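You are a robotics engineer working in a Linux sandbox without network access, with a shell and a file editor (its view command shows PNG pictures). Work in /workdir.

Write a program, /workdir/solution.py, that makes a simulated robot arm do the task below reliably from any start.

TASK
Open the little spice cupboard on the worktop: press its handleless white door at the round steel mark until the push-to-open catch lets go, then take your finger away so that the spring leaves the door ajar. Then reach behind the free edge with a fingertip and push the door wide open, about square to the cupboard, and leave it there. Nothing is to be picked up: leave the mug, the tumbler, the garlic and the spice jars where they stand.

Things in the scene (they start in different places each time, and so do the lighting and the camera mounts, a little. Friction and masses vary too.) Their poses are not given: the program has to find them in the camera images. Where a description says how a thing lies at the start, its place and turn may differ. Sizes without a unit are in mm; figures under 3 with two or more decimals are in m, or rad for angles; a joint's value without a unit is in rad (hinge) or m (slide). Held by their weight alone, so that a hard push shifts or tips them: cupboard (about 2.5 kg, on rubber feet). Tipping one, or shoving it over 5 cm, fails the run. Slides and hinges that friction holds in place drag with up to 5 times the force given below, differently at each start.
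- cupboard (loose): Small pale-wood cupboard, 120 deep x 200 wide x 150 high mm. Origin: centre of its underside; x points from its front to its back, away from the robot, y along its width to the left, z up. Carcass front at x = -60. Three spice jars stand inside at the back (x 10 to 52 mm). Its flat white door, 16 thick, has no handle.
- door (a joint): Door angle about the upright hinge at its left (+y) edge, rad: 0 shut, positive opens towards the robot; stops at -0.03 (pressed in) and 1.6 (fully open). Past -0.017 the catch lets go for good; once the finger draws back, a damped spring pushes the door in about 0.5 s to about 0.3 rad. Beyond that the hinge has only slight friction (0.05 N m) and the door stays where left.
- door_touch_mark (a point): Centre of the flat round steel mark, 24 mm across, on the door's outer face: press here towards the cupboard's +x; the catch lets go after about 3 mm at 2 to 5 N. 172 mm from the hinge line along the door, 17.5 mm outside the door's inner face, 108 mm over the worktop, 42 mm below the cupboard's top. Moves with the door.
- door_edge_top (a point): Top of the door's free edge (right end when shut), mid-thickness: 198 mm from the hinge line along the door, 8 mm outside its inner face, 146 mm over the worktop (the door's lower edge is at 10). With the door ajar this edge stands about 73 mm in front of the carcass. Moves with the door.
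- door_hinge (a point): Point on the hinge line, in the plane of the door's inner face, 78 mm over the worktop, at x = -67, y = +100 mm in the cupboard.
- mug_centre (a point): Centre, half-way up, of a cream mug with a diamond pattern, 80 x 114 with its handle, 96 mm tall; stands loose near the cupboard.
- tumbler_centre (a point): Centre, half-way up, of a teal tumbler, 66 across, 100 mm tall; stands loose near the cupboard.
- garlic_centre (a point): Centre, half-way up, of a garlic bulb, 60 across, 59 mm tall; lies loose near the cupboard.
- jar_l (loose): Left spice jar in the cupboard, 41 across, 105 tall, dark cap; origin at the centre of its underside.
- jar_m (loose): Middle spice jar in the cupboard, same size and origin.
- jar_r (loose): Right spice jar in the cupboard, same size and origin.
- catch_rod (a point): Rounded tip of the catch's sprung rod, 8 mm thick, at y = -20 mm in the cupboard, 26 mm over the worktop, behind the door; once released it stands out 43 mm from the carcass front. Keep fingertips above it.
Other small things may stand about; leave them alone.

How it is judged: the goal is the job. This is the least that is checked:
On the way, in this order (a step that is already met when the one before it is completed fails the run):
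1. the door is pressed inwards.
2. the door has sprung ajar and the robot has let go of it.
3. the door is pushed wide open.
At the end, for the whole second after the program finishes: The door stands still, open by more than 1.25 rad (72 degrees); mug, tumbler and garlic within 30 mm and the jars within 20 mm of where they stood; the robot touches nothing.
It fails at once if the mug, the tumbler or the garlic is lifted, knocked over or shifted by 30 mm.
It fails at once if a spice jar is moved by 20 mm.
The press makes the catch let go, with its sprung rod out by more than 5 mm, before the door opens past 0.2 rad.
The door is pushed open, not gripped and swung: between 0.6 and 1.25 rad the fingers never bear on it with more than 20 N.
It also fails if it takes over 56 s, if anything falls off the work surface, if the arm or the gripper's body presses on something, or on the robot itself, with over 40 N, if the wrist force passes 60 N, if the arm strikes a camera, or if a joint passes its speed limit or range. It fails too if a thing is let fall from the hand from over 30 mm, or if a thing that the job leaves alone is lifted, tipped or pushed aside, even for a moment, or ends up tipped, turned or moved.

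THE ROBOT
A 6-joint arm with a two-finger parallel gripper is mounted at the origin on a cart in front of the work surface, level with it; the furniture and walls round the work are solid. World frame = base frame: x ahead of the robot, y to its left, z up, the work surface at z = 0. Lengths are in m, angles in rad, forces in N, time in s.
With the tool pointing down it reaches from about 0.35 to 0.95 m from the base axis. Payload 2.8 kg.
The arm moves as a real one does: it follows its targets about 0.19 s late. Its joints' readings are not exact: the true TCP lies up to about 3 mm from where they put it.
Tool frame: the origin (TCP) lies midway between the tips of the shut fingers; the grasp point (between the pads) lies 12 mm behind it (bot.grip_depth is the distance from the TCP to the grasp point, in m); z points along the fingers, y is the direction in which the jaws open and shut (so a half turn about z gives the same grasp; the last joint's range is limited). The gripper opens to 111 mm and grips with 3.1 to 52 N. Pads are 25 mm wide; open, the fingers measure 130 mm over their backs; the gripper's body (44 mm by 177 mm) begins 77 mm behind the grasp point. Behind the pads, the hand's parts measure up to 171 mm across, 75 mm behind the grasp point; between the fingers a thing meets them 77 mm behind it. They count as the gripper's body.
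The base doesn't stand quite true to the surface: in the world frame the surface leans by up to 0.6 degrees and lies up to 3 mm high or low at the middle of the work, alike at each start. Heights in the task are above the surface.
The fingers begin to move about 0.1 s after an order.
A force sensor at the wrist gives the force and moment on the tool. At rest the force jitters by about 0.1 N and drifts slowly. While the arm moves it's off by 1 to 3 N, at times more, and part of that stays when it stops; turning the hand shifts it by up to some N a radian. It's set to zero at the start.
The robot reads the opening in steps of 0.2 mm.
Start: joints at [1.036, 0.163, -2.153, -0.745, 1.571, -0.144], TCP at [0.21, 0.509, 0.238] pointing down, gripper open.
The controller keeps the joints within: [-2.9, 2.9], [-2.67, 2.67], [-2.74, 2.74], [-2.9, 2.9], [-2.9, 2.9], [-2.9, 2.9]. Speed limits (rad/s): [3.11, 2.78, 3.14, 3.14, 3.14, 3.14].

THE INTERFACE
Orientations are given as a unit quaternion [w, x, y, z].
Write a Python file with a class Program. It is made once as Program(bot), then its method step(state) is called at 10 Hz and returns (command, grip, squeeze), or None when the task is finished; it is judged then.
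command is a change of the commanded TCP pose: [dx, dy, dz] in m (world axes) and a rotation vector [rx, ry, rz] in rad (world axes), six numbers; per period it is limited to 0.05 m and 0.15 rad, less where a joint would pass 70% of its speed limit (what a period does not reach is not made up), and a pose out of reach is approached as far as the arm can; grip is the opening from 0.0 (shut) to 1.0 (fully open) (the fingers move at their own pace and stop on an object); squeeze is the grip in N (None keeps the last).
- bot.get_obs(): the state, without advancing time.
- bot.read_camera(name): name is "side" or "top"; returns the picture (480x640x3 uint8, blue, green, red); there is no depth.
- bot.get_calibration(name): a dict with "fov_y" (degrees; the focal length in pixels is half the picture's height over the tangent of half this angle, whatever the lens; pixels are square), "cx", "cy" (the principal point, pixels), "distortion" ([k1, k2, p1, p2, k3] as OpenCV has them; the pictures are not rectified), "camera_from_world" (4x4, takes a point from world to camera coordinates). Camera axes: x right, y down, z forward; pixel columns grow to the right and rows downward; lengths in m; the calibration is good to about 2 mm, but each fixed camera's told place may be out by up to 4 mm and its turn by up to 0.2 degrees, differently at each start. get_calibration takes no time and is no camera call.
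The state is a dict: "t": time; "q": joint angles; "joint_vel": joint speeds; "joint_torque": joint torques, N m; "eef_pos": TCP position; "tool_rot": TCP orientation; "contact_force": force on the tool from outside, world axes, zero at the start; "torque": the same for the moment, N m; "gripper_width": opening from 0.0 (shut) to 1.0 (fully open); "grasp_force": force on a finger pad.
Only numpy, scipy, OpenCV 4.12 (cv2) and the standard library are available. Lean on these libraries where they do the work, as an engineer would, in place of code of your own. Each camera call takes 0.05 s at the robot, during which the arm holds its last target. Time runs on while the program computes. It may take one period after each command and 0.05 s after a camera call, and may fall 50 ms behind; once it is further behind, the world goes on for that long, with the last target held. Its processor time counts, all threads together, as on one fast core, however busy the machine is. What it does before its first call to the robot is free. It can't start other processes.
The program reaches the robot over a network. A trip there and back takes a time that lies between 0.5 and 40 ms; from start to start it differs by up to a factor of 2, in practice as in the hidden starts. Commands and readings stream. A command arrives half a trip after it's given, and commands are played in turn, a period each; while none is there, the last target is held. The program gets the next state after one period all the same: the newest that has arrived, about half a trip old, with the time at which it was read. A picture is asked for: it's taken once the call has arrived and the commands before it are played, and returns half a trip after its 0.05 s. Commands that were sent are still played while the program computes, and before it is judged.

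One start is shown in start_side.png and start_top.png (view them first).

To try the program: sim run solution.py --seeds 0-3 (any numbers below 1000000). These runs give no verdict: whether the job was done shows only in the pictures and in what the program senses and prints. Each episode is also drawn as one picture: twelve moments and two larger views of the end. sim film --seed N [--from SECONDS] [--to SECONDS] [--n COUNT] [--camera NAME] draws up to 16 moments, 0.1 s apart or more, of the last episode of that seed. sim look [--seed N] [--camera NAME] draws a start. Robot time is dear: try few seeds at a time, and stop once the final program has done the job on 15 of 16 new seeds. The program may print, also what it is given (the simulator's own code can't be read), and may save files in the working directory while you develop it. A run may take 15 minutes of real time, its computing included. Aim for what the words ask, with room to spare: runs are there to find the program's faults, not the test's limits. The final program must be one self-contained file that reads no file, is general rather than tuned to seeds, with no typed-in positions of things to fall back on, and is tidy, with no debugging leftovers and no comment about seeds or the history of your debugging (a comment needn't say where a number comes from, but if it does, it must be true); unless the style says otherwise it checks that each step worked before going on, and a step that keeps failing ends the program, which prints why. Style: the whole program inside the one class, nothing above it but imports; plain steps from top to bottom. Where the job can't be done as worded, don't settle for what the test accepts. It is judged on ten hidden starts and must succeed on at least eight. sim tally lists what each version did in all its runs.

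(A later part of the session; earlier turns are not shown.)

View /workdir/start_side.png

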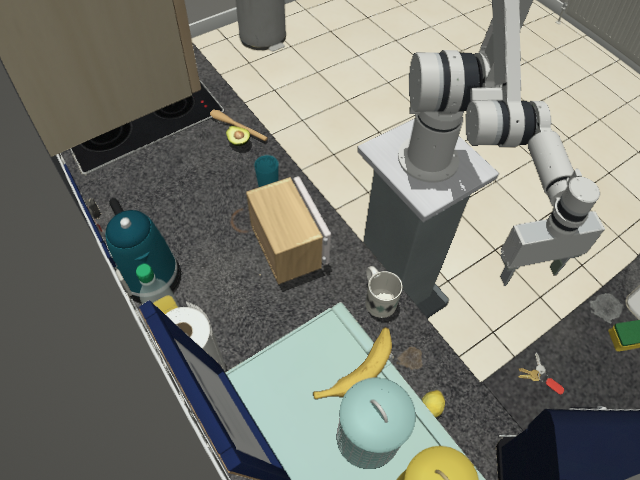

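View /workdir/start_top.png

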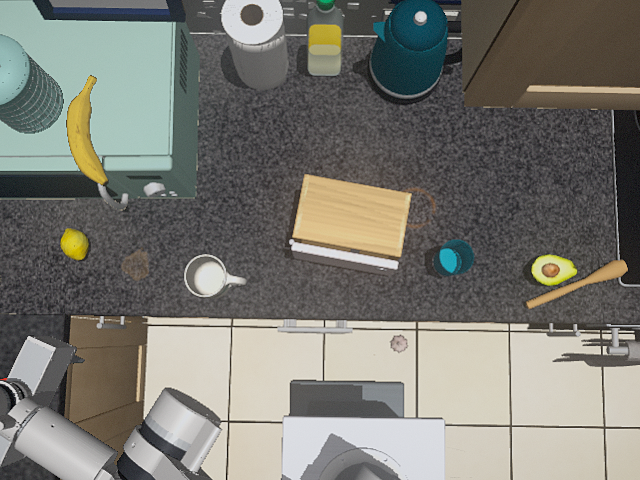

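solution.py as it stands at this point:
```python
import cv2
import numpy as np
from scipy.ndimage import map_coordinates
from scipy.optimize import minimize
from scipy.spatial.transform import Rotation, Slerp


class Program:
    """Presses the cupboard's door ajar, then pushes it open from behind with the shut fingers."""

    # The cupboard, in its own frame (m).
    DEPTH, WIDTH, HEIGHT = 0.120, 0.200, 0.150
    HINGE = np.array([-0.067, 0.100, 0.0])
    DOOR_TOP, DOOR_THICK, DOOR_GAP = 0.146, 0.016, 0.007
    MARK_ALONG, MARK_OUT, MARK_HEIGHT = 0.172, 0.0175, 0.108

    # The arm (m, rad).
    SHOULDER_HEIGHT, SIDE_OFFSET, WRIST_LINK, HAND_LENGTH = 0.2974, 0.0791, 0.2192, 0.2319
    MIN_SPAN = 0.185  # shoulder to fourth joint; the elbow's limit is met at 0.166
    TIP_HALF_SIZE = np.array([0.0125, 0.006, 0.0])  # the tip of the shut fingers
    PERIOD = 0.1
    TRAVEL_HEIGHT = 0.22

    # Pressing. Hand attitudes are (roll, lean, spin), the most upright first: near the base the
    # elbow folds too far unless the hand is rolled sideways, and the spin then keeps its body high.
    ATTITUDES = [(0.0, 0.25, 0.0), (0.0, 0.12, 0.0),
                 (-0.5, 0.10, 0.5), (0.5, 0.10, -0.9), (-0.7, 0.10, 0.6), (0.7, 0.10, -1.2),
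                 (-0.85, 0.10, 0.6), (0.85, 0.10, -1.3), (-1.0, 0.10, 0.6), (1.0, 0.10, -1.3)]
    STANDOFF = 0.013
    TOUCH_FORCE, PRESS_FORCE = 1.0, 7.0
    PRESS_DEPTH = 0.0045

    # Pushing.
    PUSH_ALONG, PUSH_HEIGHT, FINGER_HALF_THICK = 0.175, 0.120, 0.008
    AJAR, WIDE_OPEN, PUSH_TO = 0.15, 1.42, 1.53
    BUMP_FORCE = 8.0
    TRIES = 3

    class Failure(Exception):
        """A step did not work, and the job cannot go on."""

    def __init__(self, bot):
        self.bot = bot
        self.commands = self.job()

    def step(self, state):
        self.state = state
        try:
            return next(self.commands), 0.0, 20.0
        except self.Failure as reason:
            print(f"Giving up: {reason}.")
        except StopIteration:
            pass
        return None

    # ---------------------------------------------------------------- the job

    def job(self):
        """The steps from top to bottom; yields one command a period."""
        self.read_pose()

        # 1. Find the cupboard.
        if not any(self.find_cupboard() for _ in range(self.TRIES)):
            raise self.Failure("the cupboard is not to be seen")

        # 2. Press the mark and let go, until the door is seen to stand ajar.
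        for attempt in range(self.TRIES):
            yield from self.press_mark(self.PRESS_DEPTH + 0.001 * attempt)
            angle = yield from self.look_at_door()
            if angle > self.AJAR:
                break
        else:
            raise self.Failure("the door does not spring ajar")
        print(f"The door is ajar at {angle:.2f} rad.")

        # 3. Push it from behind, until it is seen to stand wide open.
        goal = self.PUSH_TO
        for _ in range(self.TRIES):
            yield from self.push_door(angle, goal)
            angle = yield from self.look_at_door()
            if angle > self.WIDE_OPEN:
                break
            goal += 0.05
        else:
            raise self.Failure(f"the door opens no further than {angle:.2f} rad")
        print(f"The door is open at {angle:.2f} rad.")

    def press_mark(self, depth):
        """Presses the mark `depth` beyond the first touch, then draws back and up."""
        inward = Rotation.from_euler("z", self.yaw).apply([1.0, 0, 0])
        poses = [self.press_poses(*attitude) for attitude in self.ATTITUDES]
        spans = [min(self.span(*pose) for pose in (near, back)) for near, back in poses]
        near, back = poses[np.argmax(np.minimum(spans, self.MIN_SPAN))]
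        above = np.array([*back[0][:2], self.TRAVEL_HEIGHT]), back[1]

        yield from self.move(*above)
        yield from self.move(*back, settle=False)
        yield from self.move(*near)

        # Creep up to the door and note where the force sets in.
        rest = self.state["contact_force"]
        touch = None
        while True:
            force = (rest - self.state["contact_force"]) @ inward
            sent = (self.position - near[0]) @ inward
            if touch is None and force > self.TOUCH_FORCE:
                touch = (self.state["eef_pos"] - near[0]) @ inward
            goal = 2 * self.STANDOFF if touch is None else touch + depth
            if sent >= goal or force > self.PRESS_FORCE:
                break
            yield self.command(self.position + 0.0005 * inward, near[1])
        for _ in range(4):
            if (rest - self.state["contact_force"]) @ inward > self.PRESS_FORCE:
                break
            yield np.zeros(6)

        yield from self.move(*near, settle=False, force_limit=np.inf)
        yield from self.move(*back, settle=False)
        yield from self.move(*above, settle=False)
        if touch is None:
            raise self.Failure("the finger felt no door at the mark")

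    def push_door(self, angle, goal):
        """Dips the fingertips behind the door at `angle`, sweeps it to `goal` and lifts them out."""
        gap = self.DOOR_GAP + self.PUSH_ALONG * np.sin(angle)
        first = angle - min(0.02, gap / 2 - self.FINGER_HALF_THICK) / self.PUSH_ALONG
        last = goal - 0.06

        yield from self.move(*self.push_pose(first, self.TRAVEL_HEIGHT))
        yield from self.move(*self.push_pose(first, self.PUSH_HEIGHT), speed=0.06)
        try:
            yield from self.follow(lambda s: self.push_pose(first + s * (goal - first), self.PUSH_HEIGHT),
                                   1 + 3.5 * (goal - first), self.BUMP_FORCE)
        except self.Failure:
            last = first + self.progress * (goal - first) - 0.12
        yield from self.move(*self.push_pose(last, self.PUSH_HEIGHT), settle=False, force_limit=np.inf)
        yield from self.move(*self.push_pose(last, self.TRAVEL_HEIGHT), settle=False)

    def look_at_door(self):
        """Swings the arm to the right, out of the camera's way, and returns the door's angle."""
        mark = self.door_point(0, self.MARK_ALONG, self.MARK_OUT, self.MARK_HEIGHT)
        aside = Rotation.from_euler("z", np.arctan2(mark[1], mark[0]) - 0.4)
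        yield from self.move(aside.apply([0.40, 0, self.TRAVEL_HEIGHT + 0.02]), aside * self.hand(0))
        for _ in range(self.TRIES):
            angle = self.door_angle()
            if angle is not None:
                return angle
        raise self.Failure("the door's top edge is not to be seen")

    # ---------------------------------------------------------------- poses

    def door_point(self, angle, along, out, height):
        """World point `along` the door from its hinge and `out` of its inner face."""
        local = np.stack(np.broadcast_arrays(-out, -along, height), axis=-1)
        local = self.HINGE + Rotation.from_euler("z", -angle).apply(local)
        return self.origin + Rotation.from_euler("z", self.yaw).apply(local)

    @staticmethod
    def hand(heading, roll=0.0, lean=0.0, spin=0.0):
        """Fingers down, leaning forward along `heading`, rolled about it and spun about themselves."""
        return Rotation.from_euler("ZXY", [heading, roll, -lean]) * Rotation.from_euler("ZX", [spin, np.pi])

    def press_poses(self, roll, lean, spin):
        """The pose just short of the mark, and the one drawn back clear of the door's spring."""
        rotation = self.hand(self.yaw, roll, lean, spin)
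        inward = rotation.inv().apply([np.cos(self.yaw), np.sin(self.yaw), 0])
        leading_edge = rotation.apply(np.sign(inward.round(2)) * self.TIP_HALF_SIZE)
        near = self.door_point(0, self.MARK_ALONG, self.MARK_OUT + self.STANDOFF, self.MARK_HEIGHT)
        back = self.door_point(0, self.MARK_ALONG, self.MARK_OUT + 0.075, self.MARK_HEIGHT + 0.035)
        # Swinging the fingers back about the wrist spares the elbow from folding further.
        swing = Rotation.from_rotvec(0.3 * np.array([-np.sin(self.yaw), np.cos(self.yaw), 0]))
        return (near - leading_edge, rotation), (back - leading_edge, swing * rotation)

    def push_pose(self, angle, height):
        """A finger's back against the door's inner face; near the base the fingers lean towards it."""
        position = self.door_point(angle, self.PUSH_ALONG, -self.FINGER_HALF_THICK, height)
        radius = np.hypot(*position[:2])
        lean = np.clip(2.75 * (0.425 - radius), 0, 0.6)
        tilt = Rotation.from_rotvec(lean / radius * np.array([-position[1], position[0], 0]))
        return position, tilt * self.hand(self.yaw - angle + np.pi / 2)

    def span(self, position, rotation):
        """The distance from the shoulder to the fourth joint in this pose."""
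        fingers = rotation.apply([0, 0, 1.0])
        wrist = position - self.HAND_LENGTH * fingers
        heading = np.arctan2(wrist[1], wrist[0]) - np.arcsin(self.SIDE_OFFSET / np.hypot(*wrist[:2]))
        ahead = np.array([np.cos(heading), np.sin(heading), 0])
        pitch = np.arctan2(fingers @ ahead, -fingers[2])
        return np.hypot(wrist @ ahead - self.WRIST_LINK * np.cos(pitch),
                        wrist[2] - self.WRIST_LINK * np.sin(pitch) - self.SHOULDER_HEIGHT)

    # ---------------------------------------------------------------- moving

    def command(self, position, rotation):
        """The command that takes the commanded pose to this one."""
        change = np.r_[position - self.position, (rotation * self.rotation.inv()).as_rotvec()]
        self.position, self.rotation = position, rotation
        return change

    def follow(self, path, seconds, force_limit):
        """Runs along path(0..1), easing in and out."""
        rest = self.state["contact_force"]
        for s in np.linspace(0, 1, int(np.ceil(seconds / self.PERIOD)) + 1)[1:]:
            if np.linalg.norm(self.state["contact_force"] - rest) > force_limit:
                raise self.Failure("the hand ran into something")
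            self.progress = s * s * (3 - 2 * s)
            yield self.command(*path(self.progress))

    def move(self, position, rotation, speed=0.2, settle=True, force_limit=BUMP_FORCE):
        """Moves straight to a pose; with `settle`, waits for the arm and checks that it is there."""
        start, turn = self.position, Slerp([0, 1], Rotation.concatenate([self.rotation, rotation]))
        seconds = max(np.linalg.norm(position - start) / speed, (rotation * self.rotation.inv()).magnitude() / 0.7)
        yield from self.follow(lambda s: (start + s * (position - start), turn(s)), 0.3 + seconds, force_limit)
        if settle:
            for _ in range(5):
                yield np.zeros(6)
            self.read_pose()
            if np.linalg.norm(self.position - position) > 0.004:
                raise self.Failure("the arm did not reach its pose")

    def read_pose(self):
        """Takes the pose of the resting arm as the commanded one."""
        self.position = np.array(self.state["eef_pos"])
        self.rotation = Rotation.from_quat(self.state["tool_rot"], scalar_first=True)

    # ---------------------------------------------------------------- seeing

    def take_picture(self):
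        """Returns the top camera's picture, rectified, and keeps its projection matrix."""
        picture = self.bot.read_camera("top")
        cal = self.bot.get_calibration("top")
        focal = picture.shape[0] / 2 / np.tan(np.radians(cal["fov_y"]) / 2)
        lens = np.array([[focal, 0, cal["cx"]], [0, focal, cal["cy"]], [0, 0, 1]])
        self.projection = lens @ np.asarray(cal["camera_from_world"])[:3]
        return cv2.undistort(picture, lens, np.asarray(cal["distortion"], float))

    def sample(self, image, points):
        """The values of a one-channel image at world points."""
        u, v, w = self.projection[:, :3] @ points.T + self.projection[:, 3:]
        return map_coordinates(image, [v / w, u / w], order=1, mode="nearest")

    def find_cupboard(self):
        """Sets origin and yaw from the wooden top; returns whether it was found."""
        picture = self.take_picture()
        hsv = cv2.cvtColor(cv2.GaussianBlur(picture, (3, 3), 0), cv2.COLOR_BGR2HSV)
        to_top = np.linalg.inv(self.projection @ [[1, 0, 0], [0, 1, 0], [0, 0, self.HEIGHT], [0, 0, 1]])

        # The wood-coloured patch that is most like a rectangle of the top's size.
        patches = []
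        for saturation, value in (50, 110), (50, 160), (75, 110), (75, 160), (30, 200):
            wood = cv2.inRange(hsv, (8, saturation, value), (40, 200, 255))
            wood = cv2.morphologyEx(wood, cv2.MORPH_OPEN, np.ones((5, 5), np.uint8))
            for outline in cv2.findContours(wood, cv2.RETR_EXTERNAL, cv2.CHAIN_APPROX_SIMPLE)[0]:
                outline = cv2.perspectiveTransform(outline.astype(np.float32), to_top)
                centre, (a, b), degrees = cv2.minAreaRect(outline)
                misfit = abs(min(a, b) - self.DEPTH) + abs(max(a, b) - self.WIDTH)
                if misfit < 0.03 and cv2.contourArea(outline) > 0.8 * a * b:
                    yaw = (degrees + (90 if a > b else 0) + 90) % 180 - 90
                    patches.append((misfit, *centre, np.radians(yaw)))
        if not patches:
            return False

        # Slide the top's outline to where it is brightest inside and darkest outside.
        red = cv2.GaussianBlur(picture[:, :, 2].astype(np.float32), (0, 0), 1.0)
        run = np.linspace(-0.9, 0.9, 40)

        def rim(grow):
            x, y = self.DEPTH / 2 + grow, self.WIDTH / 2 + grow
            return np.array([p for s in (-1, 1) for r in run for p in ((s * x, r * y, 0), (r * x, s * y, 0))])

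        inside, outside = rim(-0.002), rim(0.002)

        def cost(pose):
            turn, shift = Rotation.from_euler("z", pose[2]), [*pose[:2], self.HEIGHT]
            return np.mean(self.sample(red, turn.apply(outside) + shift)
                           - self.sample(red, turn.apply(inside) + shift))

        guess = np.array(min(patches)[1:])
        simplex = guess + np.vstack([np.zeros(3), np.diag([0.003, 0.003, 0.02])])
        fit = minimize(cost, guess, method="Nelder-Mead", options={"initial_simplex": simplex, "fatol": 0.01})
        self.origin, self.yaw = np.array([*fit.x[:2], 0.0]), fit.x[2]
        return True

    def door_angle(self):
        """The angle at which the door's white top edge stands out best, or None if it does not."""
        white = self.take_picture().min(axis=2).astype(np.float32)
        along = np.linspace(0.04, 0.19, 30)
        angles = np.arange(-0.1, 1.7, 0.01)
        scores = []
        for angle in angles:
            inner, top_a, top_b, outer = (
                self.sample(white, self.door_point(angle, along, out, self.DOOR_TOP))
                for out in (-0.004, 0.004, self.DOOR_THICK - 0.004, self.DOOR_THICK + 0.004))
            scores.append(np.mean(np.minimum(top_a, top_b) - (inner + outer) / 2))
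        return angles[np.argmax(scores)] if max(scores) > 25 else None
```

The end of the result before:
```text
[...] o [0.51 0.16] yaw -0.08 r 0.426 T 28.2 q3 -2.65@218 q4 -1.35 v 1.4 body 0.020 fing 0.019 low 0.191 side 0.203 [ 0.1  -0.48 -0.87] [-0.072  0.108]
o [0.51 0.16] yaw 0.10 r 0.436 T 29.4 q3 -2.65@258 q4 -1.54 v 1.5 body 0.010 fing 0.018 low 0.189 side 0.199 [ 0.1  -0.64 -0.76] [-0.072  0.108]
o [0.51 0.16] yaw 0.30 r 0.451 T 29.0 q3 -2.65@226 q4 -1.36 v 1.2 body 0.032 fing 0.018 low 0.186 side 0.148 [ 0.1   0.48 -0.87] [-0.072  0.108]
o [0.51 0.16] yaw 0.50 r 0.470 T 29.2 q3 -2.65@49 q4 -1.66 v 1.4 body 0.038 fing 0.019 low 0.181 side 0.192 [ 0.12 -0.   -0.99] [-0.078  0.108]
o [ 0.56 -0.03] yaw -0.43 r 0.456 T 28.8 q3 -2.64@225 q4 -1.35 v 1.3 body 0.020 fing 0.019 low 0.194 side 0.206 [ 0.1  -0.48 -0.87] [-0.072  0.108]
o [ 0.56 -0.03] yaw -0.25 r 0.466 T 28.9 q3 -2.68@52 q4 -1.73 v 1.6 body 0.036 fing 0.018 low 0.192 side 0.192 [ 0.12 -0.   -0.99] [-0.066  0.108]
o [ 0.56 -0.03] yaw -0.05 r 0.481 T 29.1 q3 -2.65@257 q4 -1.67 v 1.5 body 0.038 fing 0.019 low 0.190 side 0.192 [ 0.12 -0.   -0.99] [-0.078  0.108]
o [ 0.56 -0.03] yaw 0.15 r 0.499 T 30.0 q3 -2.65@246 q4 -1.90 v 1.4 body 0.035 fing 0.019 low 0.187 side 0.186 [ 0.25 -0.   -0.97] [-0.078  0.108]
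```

```bash
cd /workdir; sed -i 's/(0.85, 0.10, -1.3)/(0.85, 0.10, -1.5)/; s/(1.0, 0.10, -1.3)/(1.0, 0.10, -1.5)/' solution.py
cat > dev/tail.py <<'E'


import pickle, time
Base = Program
class Program(Base):
    def __init__(s, bot):
        super().__init__(bot); s.log = []; s.pics = []; s.marks = []
    def take_picture(s):
        p = super().take_picture(); s.pics.append((p, s.projection, s.state['t'])); return p
    def door_angle(s):
        a = super().door_angle(); s.marks.append(a); return a
    def step(s, st):
        c = super().step(st); s.log.append((st, s.position.copy()))
        if c is None:
            pickle.dump(dict(log=s.log, pics=s.pics, o=s.origin, yaw=s.yaw, ang=s.marks), open('/workdir/data/r_%d.pkl' % int(time.time() * 10), 'wb'))
        return c
E
cat > dev/plot.py <<'E'
import sys,glob,pickle,numpy as np
from scipy.spatial.transform import Rotation as R
for f in sorted(glob.glob('data/r_*'))[-int(sys.argv[1]):]:
    d=pickle.load(open(f,'rb'));C=R.from_euler('z',-d['yaw'])
    print(f,d['o'].round(3),round(d['yaw'],2),np.round(d['ang'],2),'q3min %.2f'%min(s['q'][2] for s,_ in d['log']))
    P=np.array([C.apply(s['eef_pos']-d['o']) for s,_ in d['log']]);T=np.array([C.apply(p-d['o']) for s,p in d['log']]);F=np.array([C.apply(s['contact_force']) for s,_ in d['log']])
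    k=np.argmin(F[:120,0])
    if len(sys.argv)>2:
        for i in range(k-22,k+22): print('  %.1f'%d['log'][i][0]['t'],(P[i]*1000).round(1),'cmd %.1f'%(T[i,0]*1000),F[i].round(1))
    print('  |F| later',np.linalg.norm(F[k+15::4],axis=1).round(1))
E
cat solution.py dev/tail.py > dev/logged.py; sim run dev/logged.py --seeds 0-1; python3 dev/plot.py 2 v
```

```text
seed 0: ran (29.46 s, 0.05 s of it while the program computed)
  peaks (forces smoothed over 0.04 s; joint_speed as a share of its limit): {'wrist_N': 5.22, 'joint_speed': 0.4}
  printed:
    The door is ajar at 0.29 rad.
    The door is open at 1.55 rad.
seed 1: ran (30.35 s, 0.07 s of it while the program computed)
  peaks (forces smoothed over 0.04 s; joint_speed as a share of its limit): {'wrist_N': 7.1, 'joint_speed': 0.44}
  printed:
    The door is ajar at 0.29 rad.
    The door is open at 1.57 rad.
seed 0 drawn, picture: /workdir/pics/film_5_0.png
seed 1 drawn, picture: /workdir/pics/film_5_1.png
2 run
data/r_17992172106.pkl [0.637 0.21  0.   ] 0.08 [0.29 1.55] q3min -2.53
  6.3 [-105.4  -72.3  105.7] cmd -104.9 [-0.1 -0.5 -0.1]
  6.4 [-105.1  -72.4  105.3] cmd -104.4 [ 0.3 -0.2 -0.2]
  6.5 [-104.8  -72.3  105.1] cmd -103.9 [ 0.2 -0.3 -0.2]
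  6.6 [-104.3  -72.3  105. ] cmd -103.4 [-0.2 -0.7 -0.2]
  6.7 [-103.9  -72.3  104.8] cmd -102.9 [ 0.5 -0.1  0.1]
  6.8 [-103.4  -72.4  104.8] cmd -102.4 [ 0.1 -0.2  0.2]
  6.9 [-102.9  -72.3  104.8] cmd -101.9 [-0.1 -0.2  0.1]
  7.0 [-102.5  -72.3  104.7] cmd -101.4 [-0.1 -0.1  0.1]
  7.1 [-102.   -72.3  104.7] cmd -100.9 [-0.  -0.1  0. ]
  7.2 [-101.5  -72.2  104.7] cmd -100.4 [0.1 0.3 0.5]
  7.3 [-101.   -72.3  104.7] cmd -99.9 [-0.   0.1 -0.1]
  7.4 [-100.5  -72.2  104.7] cmd -99.4 [ 0.3 -0.3 -0.1]
  7.5 [-100.   -72.2  104.7] cmd -98.9 [ 0. -0.  0.]
  7.6 [-99.5 -72.2 104.7] cmd -98.4 [ 0.5 -0.2 -0.1]
  7.7 [-99.1 -72.2 104.6] cmd -97.9 [-1.3 -0.2  0.7]
  7.8 [-98.7 -72.2 104.6] cmd -97.4 [-2.1 -0.5  1.2]
  7.9 [-98.2 -72.3 104.6] cmd -96.9 [-2.9 -1.4  1.9]
  8.0 [-97.6 -72.3 104.7] cmd -96.4 [-3.2 -1.9  1.6]
  8.1 [-97.2 -72.2 104.6] cmd -95.9 [-3.  -2.4  1.4]
  8.2 [-96.6 -72.3 104.6] cmd -95.4 [-4.  -3.2  2. ]
  8.3 [-96.  -72.5 104.7] cmd -94.9 [-3.5  0.1  2. ]
  8.4 [-95.5 -72.6 104.6] cmd -94.4 [-4.2 -0.5  2. ]
  8.5 [-95.  -72.5 104.7] cmd -94.4 [-4.3 -0.3  2. ]
  8.6 [-94.5 -72.5 104.7] cmd -94.4 [-4.  -0.9  1.9]
  8.7 [-94.2 -72.6 104.7] cmd -94.4 [-4.2 -1.5  1.4]
  8.8 [-94.1 -72.6 104.6] cmd -94.4 [-4.  -1.1  1.7]
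  8.9 [-94.  -72.6 104.7] cmd -96.8 [-4.2 -1.4  1.4]
  9.0 [-94.1 -72.6 104.7] cmd -102.0 [-3.9 -1.4  1.6]
  9.1 [-94.  -72.5 104.7] cmd -107.2 [-4.2 -1.2  1.6]
  9.2 [-95.3 -72.3 104.4] cmd -109.6 [ 0.7 -0.3  0.7]
  9.3 [-100.5  -72.4  103.9] cmd -112.3 [ 0.3 -0.4  0.5]
  9.4 [-105.7  -72.5  102.8] cmd -119.3 [0.4 0.4 0.5]
  9.5 [-109.3  -72.6  102.2] cmd -129.2 [-0.3 -0.5  0.1]
  9.6 [-114.   -72.7  103. ] cmd -140.6 [ 0.9 -0.4 -0.6]
  9.7 [-120.8  -72.8  106.7] cmd -152.0 [ 1.3 -1.6  0.5]
  9.8 [-129.6  -72.9  113. ] cmd -161.9 [ 1.4 -0.4  0.2]
  9.9 [-141.9  -72.8  119. ] cmd -168.9 [-0.6 -0.7  0. ]
  10.0 [-154.   -72.8  125.1] cmd -171.6 [-1.1  0.  -1.4]
  10.1 [-162.4  -72.7  131.6] cmd -171.6 [0.8 1.4 0. ]
  10.2 [-168.2  -72.7  136.2] cmd -171.6 [-0.   0.9 -0.9]
  10.3 [-171.9  -72.7  138.5] cmd -171.6 [-0.6  0.  -0.8]
  10.4 [-174.2  -72.7  141.5] cmd -171.6 [ 0.2 -1.1 -0.8]
  10.5 [-174.9  -72.7  149.1] cmd -171.6 [ 0.5  0.1 -1.5]
  10.6 [-174.7  -72.7  161.3] cmd -171.6 [ 0.9 -0.5 -0.2]
  |F| later [1.8 1.4 2.2 1.8 0.9 2.4 1.  0.5 1.1 1.7 2.  1.1 1.8 0.9 1.1 0.2 1.2 1.2
 0.6 1.5 0.4 0.3 0.7 1.1 0.9 1.7 1.4 1.9 3.  1.8 1.2 1.7 2.4 0.8 1.9 1.2
 2.7 1.2 2.8 1.  0.5 1.9 2.9 0.9 1.  0.2]
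data/r_17992172124.pkl [0.6   0.174 0.   ] 0.07 [0.29 1.57] q3min -2.63
  7.5 [-100.2  -72.7  103.8] cmd -97.8 [-0.4 -0.1  0.5]
  7.6 [-99.8 -72.7 103.8] cmd -97.3 [-0.7 -0.  -0. ]
  7.7 [-99.1 -72.8 104. ] cmd -96.8 [-1.  -0.2  0.3]
  7.8 [-98.4 -72.8 104.6] cmd -96.3 [-0.3 -0.5  0.5]
  7.9 [-97.9 -72.8 104.8] cmd -95.8 [-0.3  0.1 -0. ]
  8.0 [-97.4 -72.8 104.8] cmd -95.3 [-0.1  0.   0. ]
  8.1 [-96.8 -72.9 104.8] cmd -94.8 [-0.6  0.5  0.3]
  8.2 [-96.4 -72.9 104.7] cmd -94.3 [0.1 0.2 0. ]
  8.3 [-95.9 -72.9 104.7] cmd -93.8 [-0.4  0.   0.1]
  8.4 [-95.4 -72.9 104.6] cmd -93.3 [-0.4 -0.1  0. ]
  8.5 [-94.9 -73.  104.6] cmd -92.8 [-0.5  0.1  0.1]
  8.6 [-94.4 -73.  104.5] cmd -92.3 [-0.6  0.1 -0. ]
  8.7 [-94.  -73.  104.5] cmd -91.8 [-1.1  0.2  0. ]
  8.8 [-93.6 -73.  104.4] cmd -91.3 [-2.4 -0.   0.8]
  8.9 [-93.2 -72.7 104.6] cmd -90.8 [-3.7 -3.4 -0.5]
  9.0 [-92.8 -72.5 104.6] cmd -90.3 [-4.7 -4.  -0.5]
  9.1 [-92.3 -72.5 104.6] cmd -89.8 [-4.2 -4.3 -0.5]
  9.2 [-91.8 -72.5 104.6] cmd -89.3 [-4.4 -4.5  0.1]
  9.3 [-91.3 -72.5 104.6] cmd -88.8 [-4.9 -4.5  0.6]
  9.4 [-90.8 -72.6 104.6] cmd -88.8 [-5.4 -5.   0.7]
  9.5 [-90.3 -72.6 104.6] cmd -88.8 [-5.3 -5.   0.4]
  9.6 [-90.  -72.6 104.5] cmd -88.8 [-5.  -4.9  1.1]
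  9.7 [-89.9 -72.6 104.6] cmd -88.8 [-5.5 -5.1  1.1]
  9.8 [-89.8 -72.6 104.6] cmd -91.0 [-5.3 -5.   1.1]
  9.9 [-89.9 -72.6 104.6] cmd -96.1 [-5.3 -4.8  1. ]
  10.0 [-89.9 -72.6 104.6] cmd -102.3 [-5.3 -5.   1.2]
  10.1 [-90.7 -72.4 104.5] cmd -107.4 [ 0.3 -0.3 -0.1]
  10.2 [-95.4 -72.2 105.6] cmd -109.6 [-0.4 -0.1  0.9]
  10.3 [-101.8  -71.9  105.9] cmd -112.3 [ 0.3 -0.3  0.9]
  10.4 [-106.3  -71.7  106.1] cmd -119.3 [ 0.4 -0.1  0.8]
  10.5 [-109.8  -71.5  105.4] cmd -129.2 [0.3 0.2 1.2]
  10.6 [-115.5  -71.2  104.7] cmd -140.6 [-0.4 -0.9 -1.7]
  10.7 [-122.6  -70.9  108.3] cmd -152.0 [-0.9 -0.2 -0.2]
  10.8 [-131.7  -71.1  114.6] cmd -161.9 [-0.8  1.  -1.3]
  10.9 [-144.7  -70.5  120.6] cmd -168.9 [-1.6  1.3  0.5]
  11.0 [-155.5  -70.4  127.5] cmd -171.6 [-0.3  0.7  2.4]
  11.1 [-163.7  -70.3  133.9] cmd -171.6 [-2.1  0.3  1. ]
  11.2 [-169.4  -70.4  138.3] cmd -171.6 [-0.1 -0.2 -0.6]
  11.3 [-172.9  -70.3  140.4] cmd -171.6 [0.3 0.3 0.2]
  11.4 [-175.3  -70.3  143.5] cmd -171.6 [ 0.3  0.6 -0.5]
  11.5 [-176.   -70.3  151.4] cmd -171.6 [ 0.2 -0.3 -0.9]
  11.6 [-175.7  -70.3  163.9] cmd -171.6 [-0.6 -0.4 -0.1]
  11.7 [-175.1  -70.4  178.5] cmd -171.6 [-1.1 -1.1 -0.2]
  11.8 [-174.6  -70.3  192.9] cmd -171.6 [ 0.7 -0.6  0.6]
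  |F| later [0.6 0.7 1.1 0.5 3.  1.4 0.6 0.4 1.2 0.6 2.1 0.9 0.2 0.6 0.4 0.3 0.8 0.6
 0.5 0.3 0.4 0.2 0.3 1.2 2.2 1.8 1.5 1.9 2.6 2.2 3.1 2.4 1.8 2.1 1.6 1.5
 1.3 0.3 1.2 1.2 1.3 2.1 1.  0.8 0.4]
```

View /workdir/pics/film_5_1.png

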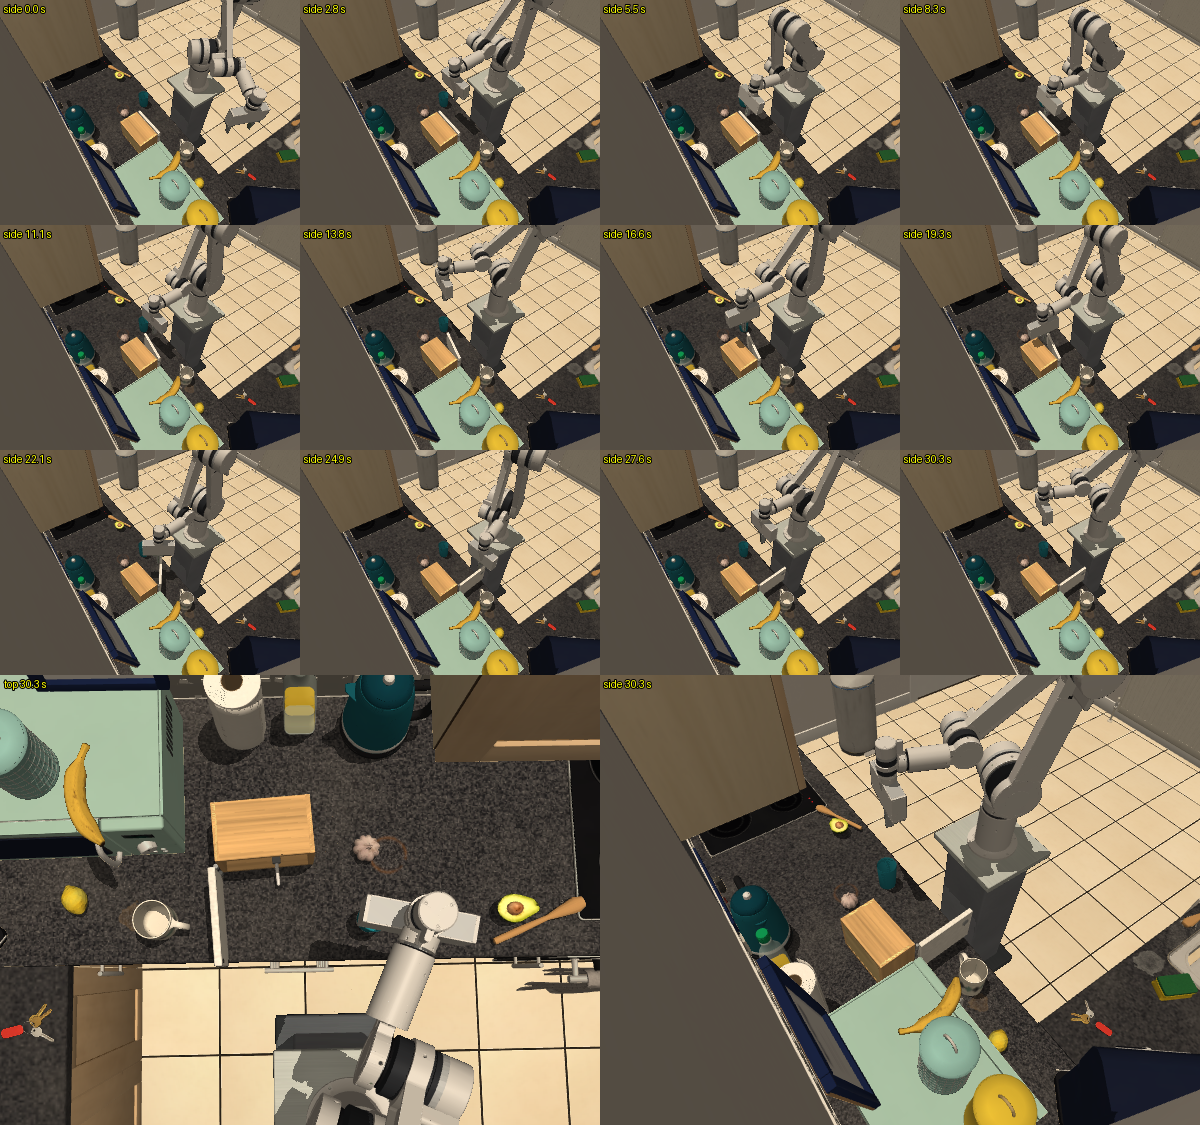

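```bash
cd /workdir; python3 - <<'E'
s=open('solution.py').read()
def rep(a,b):
    global s
    assert s.count(a)==1,a
    s=s.replace(a,b)
rep("TOUCH_FORCE, PRESS_FORCE = 1.0, 7.0","TOUCH_FORCE, PRESS_FORCE = 1.3, 7.5")
rep("PRESS_DEPTH = 0.0045","PRESS_DEPTH = 0.004")
rep("0.15, 1.42, 1.53","0.15, 1.42, 1.52")
rep("    BUMP_FORCE = 8.0\n    TRIES = 3\n","")
rep("    TRAVEL_HEIGHT = 0.22\n","    TRAVEL_HEIGHT = 0.22\n    BUMP_FORCE = 10.0\n    TRIES = 3\n")
rep("        self.read_pose()\n\n        # 1.","        yield from self.settle()\n\n        # 1.")
a=s.index("        yield from self.move(*above)\n");b=s.index("    def look_at_door")
s=s[:a]+'''        yield from self.move(*above)
        yield from self.move(*back, settle=False)
        yield from self.move(*near)

        # Creep in. The touch is where the force set in and stayed; a passing jitter is forgotten.
        touch = None
        while True:
            force = -self.force() @ inward
            if force < self.TOUCH_FORCE:
                touch = None
            elif touch is None:
                touch = (self.state["eef_pos"] - near[0]) @ inward
            goal = 2 * self.STANDOFF if touch is None else touch + depth
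            if (self.position - near[0]) @ inward >= goal or force > self.PRESS_FORCE:
                break
            yield self.command(self.position + 0.0005 * inward, near[1])

        # Let the arm catch up, unless the door is at its stop already.
        for _ in range(3):
            if -self.force() @ inward > self.PRESS_FORCE:
                break
            yield np.zeros(6)

        yield from self.move(*near, settle=False, guarded=False)
        yield from self.move(*back, settle=False, guarded=False)
        yield from self.move(*above, settle=False)
        if touch is None:
            print("The finger felt no door at the mark.")

    def push_door(self, angle, goal):
        """Dips the fingertips behind the door at `angle`, sweeps it to `goal` and lifts them out."""
        gap = self.DOOR_GAP + self.PUSH_ALONG * np.sin(angle)
        first = angle - min(0.02, gap / 2 - self.FINGER_HALF_THICK) / self.PUSH_ALONG
        yield from self.move(*self.push_pose(first, self.TRAVEL_HEIGHT))
        yield from self.move(*self.push_pose(first, self.PUSH_HEIGHT), speed=0.06)

        sweep = goal - first
        share = yield from self.follow(lambda s: self.push_pose(first + s * sweep, self.PUSH_HEIGHT), 1 + 3.5 * sweep)

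        last = max(first, first + share * sweep - 0.1)
        yield from self.move(*self.push_pose(last, self.PUSH_HEIGHT), guarded=False)
        yield from self.move(*self.push_pose(last, self.TRAVEL_HEIGHT), settle=False)

'''+s[b:]
a=s.index("    def follow(");b=s.index("    # ---------------------------------------------------------------- seeing")
s=s[:a]+'''    def force(self):
        """The change of the wrist force since the arm last rested."""
        return self.state["contact_force"] - self.rest_force

    def settle(self):
        """Waits for the arm to rest, then takes its pose as the commanded one and its force as zero."""
        forces = []
        for _ in range(6):
            yield np.zeros(6)
            forces.append(self.state["contact_force"])
        self.rest_force = np.mean(forces[-3:], axis=0)
        self.position = np.array(self.state["eef_pos"])
        self.rotation = Rotation.from_quat(self.state["tool_rot"], scalar_first=True)

    def follow(self, path, seconds, guarded=True):
        """Runs along path(0..1), easing in and out; returns the share done, below 1 after a bump."""
        share = 0.0
        for s in np.linspace(0, 1, int(np.ceil(seconds / self.PERIOD)) + 1)[1:]:
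            if guarded and np.linalg.norm(self.force()) > self.BUMP_FORCE:
                break
            share = s * s * (3 - 2 * s)
            yield self.command(*path(share))
        return share

    def move(self, position, rotation, speed=0.2, settle=True, guarded=True):
        """Moves straight to a pose; with `settle`, waits for the arm and checks that it is there."""
        start, turn = self.position, Slerp([0, 1], Rotation.concatenate([self.rotation, rotation]))
        distance, angle = np.linalg.norm(position - start), (rotation * self.rotation.inv()).magnitude()
        seconds = 0.3 + max(distance / speed, angle / 0.7)
        share = yield from self.follow(lambda s: (start + s * (position - start), turn(s)), seconds, guarded)
        if share < 1:
            raise self.Failure("the hand ran into something")
        if settle:
            yield from self.settle()
            if np.linalg.norm(self.position - position) > 0.005:
                raise self.Failure("the arm did not reach its pose")

'''+s[b:]
open('solution.py','w').write(s)
E
sed -i 's/s.log.append((st, s.position.copy()))/s.log.append((st, getattr(s,"position",st["eef_pos"]).copy()))/' dev/tail.py
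python3 dev/dry.py | awk 'NR%6==1'
cat solution.py dev/tail.py > dev/logged.py; for s in 22 25 3; do sim run dev/logged.py --seeds $s; done; python3 dev/plot.py 3 v
```

```text
o [ 0.47 -0.02] yaw -0.43 r 0.372 T 32.5 q3 -2.65@280 q4 -1.03 v 1.1 body -0.008 fing 0.011 low 0.183 side 0.194 [ 0.1  -0.75 -0.66] [-0.072  0.108]
o [0.45 0.14] yaw 0.30 r 0.397 T 33.4 q3 -2.65@251 q4 -1.17 v 1.0 body 0.027 fing 0.011 low 0.172 side 0.142 [ 0.1   0.64 -0.76] [-0.072  0.108]
o [0.48 0.15] yaw -0.08 r 0.396 T 31.8 q3 -2.65@274 q4 -1.17 v 1.3 body -0.002 fing 0.011 low 0.188 side 0.198 [ 0.1  -0.64 -0.76] [-0.072  0.108]
o [ 0.53 -0.03] yaw -0.05 r 0.451 T 32.6 q3 -2.65@255 q4 -1.36 v 1.2 body 0.031 fing 0.011 low 0.186 side 0.148 [ 0.1   0.48 -0.87] [-0.072  0.108]
o [ 0.56 -0.03] yaw -0.43 r 0.456 T 32.0 q3 -2.64@250 q4 -1.36 v 1.3 body 0.005 fing 0.011 low 0.194 side 0.206 [ 0.1  -0.48 -0.87] [-0.072  0.108]
o [0.53 0.17] yaw 0.30 r 0.481 T 31.7 q3 -2.65@276 q4 -1.67 v 1.5 body 0.036 fing 0.011 low 0.190 side 0.192 [ 0.12 -0.   -0.99] [-0.066  0.108]
o [0.65 0.2 ] yaw -0.08 r 0.576 T 31.6 q3 -2.52@303 q4 -1.75 v 1.3 body 0.031 fing 0.011 low 0.198 side 0.186 [ 0.25 -0.   -0.97] [-0.066  0.108]
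seed 22: ran (33.09 s, 0.1 s of it while the program computed)
  peaks (forces smoothed over 0.04 s; joint_speed as a share of its limit): {'wrist_N': 5.36, 'joint_speed': 0.44}
  printed:
    The door is ajar at 0.31 rad.
    The door is open at 1.56 rad.
seed 22 drawn, picture: /workdir/pics/film_6_22.png
1 run
seed 25: ran (47.25 s, 0.18 s of it while the program computed)
  peaks (forces smoothed over 0.04 s; joint_speed as a share of its limit): {'wrist_N': 5.42, 'joint_speed': 0.4}
  printed:
    The door is ajar at 0.29 rad.
    The door is open at 1.55 rad.
seed 25 drawn, picture: /workdir/pics/film_7_25.png
1 run
seed 3: ran (44.64 s, 0.08 s of it while the program computed)
  peaks (forces smoothed over 0.04 s; joint_speed as a share of its limit): {'wrist_N': 5.49, 'joint_speed': 0.4}
  printed:
    The door is ajar at 0.30 rad.
    The door is open at 1.52 rad.
seed 3 drawn, picture: /workdir/pics/film_8_3.png
1 run
data/r_17992173215.pkl [ 0.531 -0.009  0.   ] -0.22 [0.31 1.56] q3min -2.65
  8.2 [-104.   -74.6  108.3] cmd -102.7 [-0.6  0.2  0.2]
  8.3 [-103.5  -74.7  108.3] cmd -102.2 [-0.4  0.3  0.2]
  8.4 [-103.   -74.7  108.3] cmd -101.7 [-0.2  0.   0.1]
  8.5 [-102.5  -74.7  108.3] cmd -101.2 [-0.4  0.2 -0.1]
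  8.6 [-102.   -74.7  108.3] cmd -100.7 [-0.8 -0.3 -0.3]
  8.7 [-101.5  -74.7  108.3] cmd -100.2 [-0.2  0.4 -0.1]
  8.8 [-101.   -74.7  108.3] cmd -99.7 [-0.5 -0.2  0.1]
  8.9 [-100.5  -74.7  108.3] cmd -99.2 [-0.7 -0.   0.4]
  9.0 [-100.   -74.6  108.3] cmd -98.7 [-0.  -0.   0.1]
  9.1 [-99.5 -74.6 108.3] cmd -98.2 [-0.5 -0.1  0.1]
  9.2 [-99.  -74.6 108.2] cmd -97.7 [-0.4  0.3  0.4]
  9.3 [-98.5 -74.6 108.3] cmd -97.2 [-0.   0.1  0.3]
  9.4 [-98.  -74.6 108.3] cmd -96.7 [ 0.1  0.  -0. ]
  9.5 [-97.5 -74.6 108.2] cmd -96.2 [ 0.2 -0.1  0.2]
  9.6 [-97.1 -74.6 108.2] cmd -95.7 [-1.2  0.1  0.6]
  9.7 [-96.7 -74.7 108.1] cmd -95.2 [-1.6  0.3  0.9]
  9.8 [-96.3 -74.7 108.1] cmd -94.7 [-3.  -0.3  1.8]
  9.9 [-95.8 -74.7 108.1] cmd -94.2 [-3.6 -0.5  1.8]
  10.0 [-95.2 -74.7 108.1] cmd -93.7 [-3.  -0.9  1.6]
  10.1 [-94.7 -74.7 108.2] cmd -93.2 [-2.9 -1.4  1.6]
  10.2 [-94.2 -74.7 108.1] cmd -92.7 [-3.9 -1.5  1.9]
  10.3 [-93.7 -74.7 108.2] cmd -92.2 [-4.1 -2.   1.7]
  10.4 [-93.2 -74.7 108.2] cmd -92.2 [-4.3 -3.1  1.7]
  10.5 [-92.7 -74.7 108.2] cmd -92.2 [-4.1 -3.2  1.4]
  10.6 [-92.4 -74.7 108.1] cmd -92.2 [-4.2 -3.2  1.6]
  10.7 [-92.3 -74.7 108.2] cmd -95.1 [-4.  -3.2  1.4]
  10.8 [-92.2 -74.7 108.2] cmd -101.6 [-4.  -3.1  1.6]
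  10.9 [-92.2 -74.7 108.1] cmd -108.2 [-4.1 -3.3  1.4]
  11.0 [-94.4 -75.2 107.4] cmd -111.1 [-0.6  0.3 -0.4]
  11.1 [-101.2  -76.8  106.5] cmd -113.8 [ 0.5  0.9 -0.1]
  11.2 [-107.6  -77.1  105.6] cmd -120.8 [0.2 0.8 0.8]
  11.3 [-110.7  -76.2  107.1] cmd -130.8 [0.3 0.1 0.4]
  11.4 [-115.8  -75.7  108.5] cmd -142.1 [-0.3  0.7  0.5]
  11.5 [-124.6  -76.   111.7] cmd -153.5 [ 0.7 -1.6 -2.3]
  11.6 [-136.3  -76.5  116.7] cmd -163.4 [ 1.  -0.5 -2.1]
  11.7 [-146.1  -76.2  123.8] cmd -170.5 [0.4 0.3 0.1]
  11.8 [-155.7  -76.   131. ] cmd -173.1 [ 2.2 -0.1  0.2]
  11.9 [-164.1  -75.9  136.9] cmd -173.1 [ 0.3 -1.1  0.6]
  12.0 [-169.9  -75.8  140.9] cmd -173.1 [-0.3 -0.6  0.9]
  12.1 [-173.5  -76.1  143.4] cmd -173.1 [-0.1 -0.4  0. ]
  12.2 [-175.7  -76.4  148.1] cmd -173.1 [ 1.1  0.6 -0.4]
  12.3 [-176.3  -76.5  158.2] cmd -173.1 [ 0.2 -0.6 -1.4]
  12.4 [-175.7  -76.3  172.7] cmd -173.1 [-0.9 -0.6  0.1]
  12.5 [-174.9  -76.1  188.5] cmd -173.1 [-1.7 -0.8  1.3]
  |F| later [1.3 1.6 0.9 2.2 1.4 2.8 2.5 1.2 0.4 0.3 0.7 1.1 2.4 1.4 1.  1.1 0.5 0.4
 0.7 0.7 1.1 1.3 0.5 0.4 0.4 0.4 1.2 1.7 1.8 1.  2.1 1.2 1.7 1.8 1.6 0.9
 1.4 1.2 1.  0.7 0.6 0.3 0.8 0.9 1.6 2.6 1.  0.6 0.6 0.4]
data/r_17992173919.pkl [ 0.517 -0.045  0.   ] -0.4 [-0.01  0.29  1.55] q3min -2.65
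  8.5 [-102.4  -74.6  108.4] cmd -100.3 [-0.5  0.1  0.2]
  8.6 [-101.9  -74.5  108.4] cmd -99.8 [-0.5  0.3 -0.1]
  8.7 [-101.4  -74.5  108.4] cmd -99.3 [-0.4  0.4  0.8]
  8.8 [-100.9  -74.5  108.4] cmd -98.8 [-0.6  0.1  0.5]
  8.9 [-100.4  -74.5  108.4] cmd -98.3 [-0.   0.2  0.3]
  9.0 [-99.9 -74.5 108.3] cmd -97.8 [0.1 0.2 0.5]
  9.1 [-99.4 -74.5 108.3] cmd -97.3 [-0.2  0.1  0.3]
  9.2 [-98.9 -74.5 108.3] cmd -96.8 [-0.3 -0.1  0.2]
  9.3 [-98.4 -74.6 108.4] cmd -96.3 [-0.2  0.1  0.1]
  9.4 [-97.9 -74.6 108.4] cmd -95.8 [-0.2  0.3  0.2]
  9.5 [-97.4 -74.6 108.4] cmd -95.3 [-0.3 -0.1  0.5]
  9.6 [-96.9 -74.5 108.4] cmd -94.8 [-0.8 -0.  -0.1]
  9.7 [-96.4 -74.5 108.3] cmd -94.3 [-0.6  0.   0.3]
  9.8 [-95.9 -74.5 108.3] cmd -93.8 [-0.6 -0.   0.1]
  9.9 [-95.4 -74.5 108.3] cmd -93.3 [-0.6 -0.1 -0.1]
  10.0 [-94.9 -74.5 108.4] cmd -92.8 [-0.5 -0.   0.1]
  10.1 [-94.6 -74.5 108.2] cmd -92.3 [-2.1  0.2  0.9]
  10.2 [-94.1 -74.5 108.2] cmd -91.8 [-2.5 -0.2  1.2]
  10.3 [-93.6 -74.6 108.2] cmd -91.3 [-3.8  0.4  1.7]
  10.4 [-93.1 -74.6 108.2] cmd -90.8 [-3.6 -0.1  1.7]
  10.5 [-92.6 -74.6 108.2] cmd -90.3 [-4.  -0.9  1.8]
  10.6 [-92.  -74.7 108.3] cmd -90.3 [-4.5 -1.3  1.1]
  10.7 [-91.6 -74.7 108.3] cmd -90.3 [-4.8 -1.5  1.8]
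  10.8 [-91.3 -74.7 108.2] cmd -90.3 [-4.6 -1.8  1.8]
  10.9 [-91.1 -74.6 108.3] cmd -92.5 [-4.7 -1.8  1.8]
  11.0 [-91.1 -74.6 108.3] cmd -97.7 [-4.8 -2.   1.6]
  11.1 [-91.1 -74.6 108.3] cmd -103.8 [-4.7 -2.   1.4]
  11.2 [-91.6 -74.8 108. ] cmd -109.0 [-0.6  1.4  1.3]
  11.3 [-97.7 -77.  105.9] cmd -111.1 [ 0.6  0.1 -0.2]
  11.4 [-104.4  -77.5  105.7] cmd -113.8 [-0.3  0.3  0.5]
  11.5 [-108.2  -76.6  107.3] cmd -120.8 [-0.5 -0.4  0.5]
  11.6 [-110.1  -75.   109.2] cmd -130.8 [ 0.5 -0.3  1.9]
  11.7 [-116.5  -75.5  109.3] cmd -142.1 [0.  0.6 0.8]
  11.8 [-127.   -76.8  111. ] cmd -153.5 [0.1 0.3 0.7]
  11.9 [-136.1  -76.7  116.7] cmd -163.4 [-0.5 -0.5  0.5]
  12.0 [-145.6  -76.2  123.7] cmd -170.5 [0.  2.  1.1]
  12.1 [-155.5  -76.   130.6] cmd -173.1 [ 0.4 -0.3 -0.1]
  12.2 [-164.1  -75.9  136.4] cmd -173.1 [0.2 0.8 0.6]
  12.3 [-170.1  -75.9  140.4] cmd -173.1 [-1.2 -0.1  0. ]
  12.4 [-173.9  -76.2  143. ] cmd -173.1 [ 0.6 -0.2  0.3]
  12.5 [-176.1  -76.6  147.8] cmd -173.1 [-0.4 -0.4 -0.9]
  12.6 [-176.6  -76.7  157.6] cmd -173.1 [0.4 0.1 0.4]
  12.7 [-176.1  -76.4  171.8] cmd -173.1 [-0.7 -0.7 -0.3]
  12.8 [-175.5  -76.2  187.5] cmd -173.1 [ 1.3 -1.1 -0.6]
  |F| later [1.  0.5 1.  1.2 0.4 1.4 1.9 1.7 0.6 1.2 0.9 1.7 2.1 1.9 0.7 0.7 1.9 1.1
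 2.  0.7 0.1 0.4 0.8 0.3 0.8 0.4 1.1 0.4 0.8 3.  4.3 5.5 5.4 1.1 1.2 1.
 1.1 1.3 1.8 2.1 1.6 1.6 0.6 0.6 1.3 1.3 1.1 1.6 1.7 0.6 0.5 0.7 0.8 1.1
 1.8 0.7 0.9 0.4 0.4 0.6 1.  1.2 2.4 2.3 1.7 2.4 3.3 1.3 1.1 1.7 1.  1.3
 1.6 1.5 0.8 0.3 0.5 1.  0.5 1.2 2.8 0.3 1.5 0.5]
data/r_17992174685.pkl [0.52 0.16 0.  ] 0.47 [0.01 0.3  1.52] q3min -2.65
  7.8 [-103.7  -72.3  106.6] cmd -101.8 [-0.4 -0.2 -0.3]
  7.9 [-103.1  -72.2  106.8] cmd -101.3 [-0.5 -0.3 -0.3]
  8.0 [-102.5  -72.2  106.8] cmd -100.8 [-0.3 -0.3 -0.2]
  8.1 [-102.   -72.2  106.9] cmd -100.3 [-0.  -0.4 -0.2]
  8.2 [-101.5  -72.2  106.9] cmd -99.8 [-0.4 -0.2 -0.6]
  8.3 [-100.9  -72.2  107.1] cmd -99.3 [-0.7  0.3 -0.2]
  8.4 [-100.4  -72.2  107.1] cmd -98.8 [-0.2 -0.3 -0.3]
  8.5 [-99.9 -72.2 107.2] cmd -98.3 [-0.4 -0.3 -0.2]
  8.6 [-99.3 -72.3 107.3] cmd -97.8 [ 0.1 -0.3 -0.8]
  8.7 [-98.8 -72.2 107.3] cmd -97.3 [-0.1  0.1 -0.5]
  8.8 [-98.3 -72.3 107.4] cmd -96.8 [-0.2  0.2 -0.5]
  8.9 [-97.7 -72.3 107.5] cmd -96.3 [-0.2 -0.2 -0.7]
  9.0 [-97.3 -72.5 107.6] cmd -95.8 [ 0.1 -0.2 -0.5]
  9.1 [-96.9 -72.4 107.2] cmd -95.3 [-0.   0.2 -0.6]
  9.2 [-96.6 -72.2 106.7] cmd -94.8 [-0.  -0.1 -0.3]
  9.3 [-96.2 -72.2 106.5] cmd -94.3 [-0.4  0.1 -0.2]
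  9.4 [-95.8 -72.3 106.5] cmd -93.8 [-2.1  0.1  0.7]
  9.5 [-95.4 -72.3 106.5] cmd -93.3 [-3.  -0.3  0.7]
  9.6 [-95.  -72.3 106.5] cmd -92.8 [-3.6 -0.5  1.7]
  9.7 [-94.4 -72.4 106.5] cmd -92.3 [-3.5 -0.4  1.1]
  9.8 [-93.9 -72.4 106.5] cmd -91.8 [-3.4 -0.9  1. ]
  9.9 [-93.3 -72.5 106.6] cmd -91.8 [-4.3 -1.2  0.7]
  10.0 [-92.8 -72.5 106.5] cmd -91.8 [-4.6 -1.9  0.7]
  10.1 [-92.5 -72.5 106.5] cmd -91.8 [-4.5 -1.9  0.7]
  10.2 [-92.4 -72.5 106.5] cmd -94.6 [-4.3 -2.3  0.4]
  10.3 [-92.4 -72.4 106.6] cmd -100.9 [-4.6 -2.6  0.6]
  10.4 [-92.3 -72.4 106.6] cmd -107.1 [-4.5 -2.7  0.5]
  10.5 [-94.  -71.3 106.1] cmd -109.9 [-1.6 -0.4 -0.3]
  10.6 [-99.8 -69.6 105.4] cmd -112.6 [ 0.3  0.8 -0.1]
  10.7 [-106.   -69.7  104.5] cmd -119.6 [-0.6  0.  -0.7]
  10.8 [-109.6  -70.2  104.4] cmd -129.5 [ 0.3 -0.2 -0.7]
  10.9 [-114.7  -70.1  105.1] cmd -140.9 [ 1.2  0.2 -0.7]
  11.0 [-124.2  -69.   107.5] cmd -152.3 [-0.2  0.2 -0.2]
  11.1 [-134.9  -68.8  112.6] cmd -162.2 [-0.2  1.2  0.5]
  11.2 [-144.8  -70.   119.9] cmd -169.2 [-0.   0.6 -1.3]
  11.3 [-154.9  -71.   127. ] cmd -171.9 [ 0.1  0.1 -0.8]
  11.4 [-163.7  -71.6  133.1] cmd -171.9 [0.  0.4 0.6]
  11.5 [-169.9  -71.9  137.2] cmd -171.9 [-1.2  0.1 -0.4]
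  11.6 [-173.5  -71.6  139.7] cmd -171.9 [-0.2  0.3 -0.3]
  11.7 [-175.7  -71.   144. ] cmd -171.9 [ 0.1 -0.8 -0.8]
  11.8 [-176.3  -70.9  153.8] cmd -171.9 [ 0.2 -0.3 -1.5]
  11.9 [-175.8  -71.3  168.5] cmd -171.9 [ 0.6 -0.  -2.1]
  12.0 [-175.1  -71.8  184.8] cmd -171.9 [ 0.8  0.6 -1.8]
  12.1 [-174.6  -72.2  199.5] cmd -172.8 [-0.3 -0.1 -0.7]
  |F| later [1.3 2.2 0.6 0.7 1.  1.1 0.6 0.4 1.3 1.1 1.1 0.8 0.6 1.4 1.3 1.5 0.9 0.6
 0.7 0.6 1.  0.3 0.3 0.7 0.3 2.8 3.9 5.4 5.6 0.3 0.6 0.9 1.2 0.4 2.5 0.9
 0.9 0.4 0.6 1.6 2.8 2.5 1.2 1.7 1.6 0.8 0.7 0.7 0.3 0.7 1.1 0.7 1.  0.3
 0.1 0.4 0.4 1.8 2.2 1.6 2.  1.4 2.5 1.7 2.  1.4 1.6 0.9 1.2 0.9 0.3 0.2
 1.5 1.1 0.6 1.7 0.9 1.5 0.5 0.2]
```

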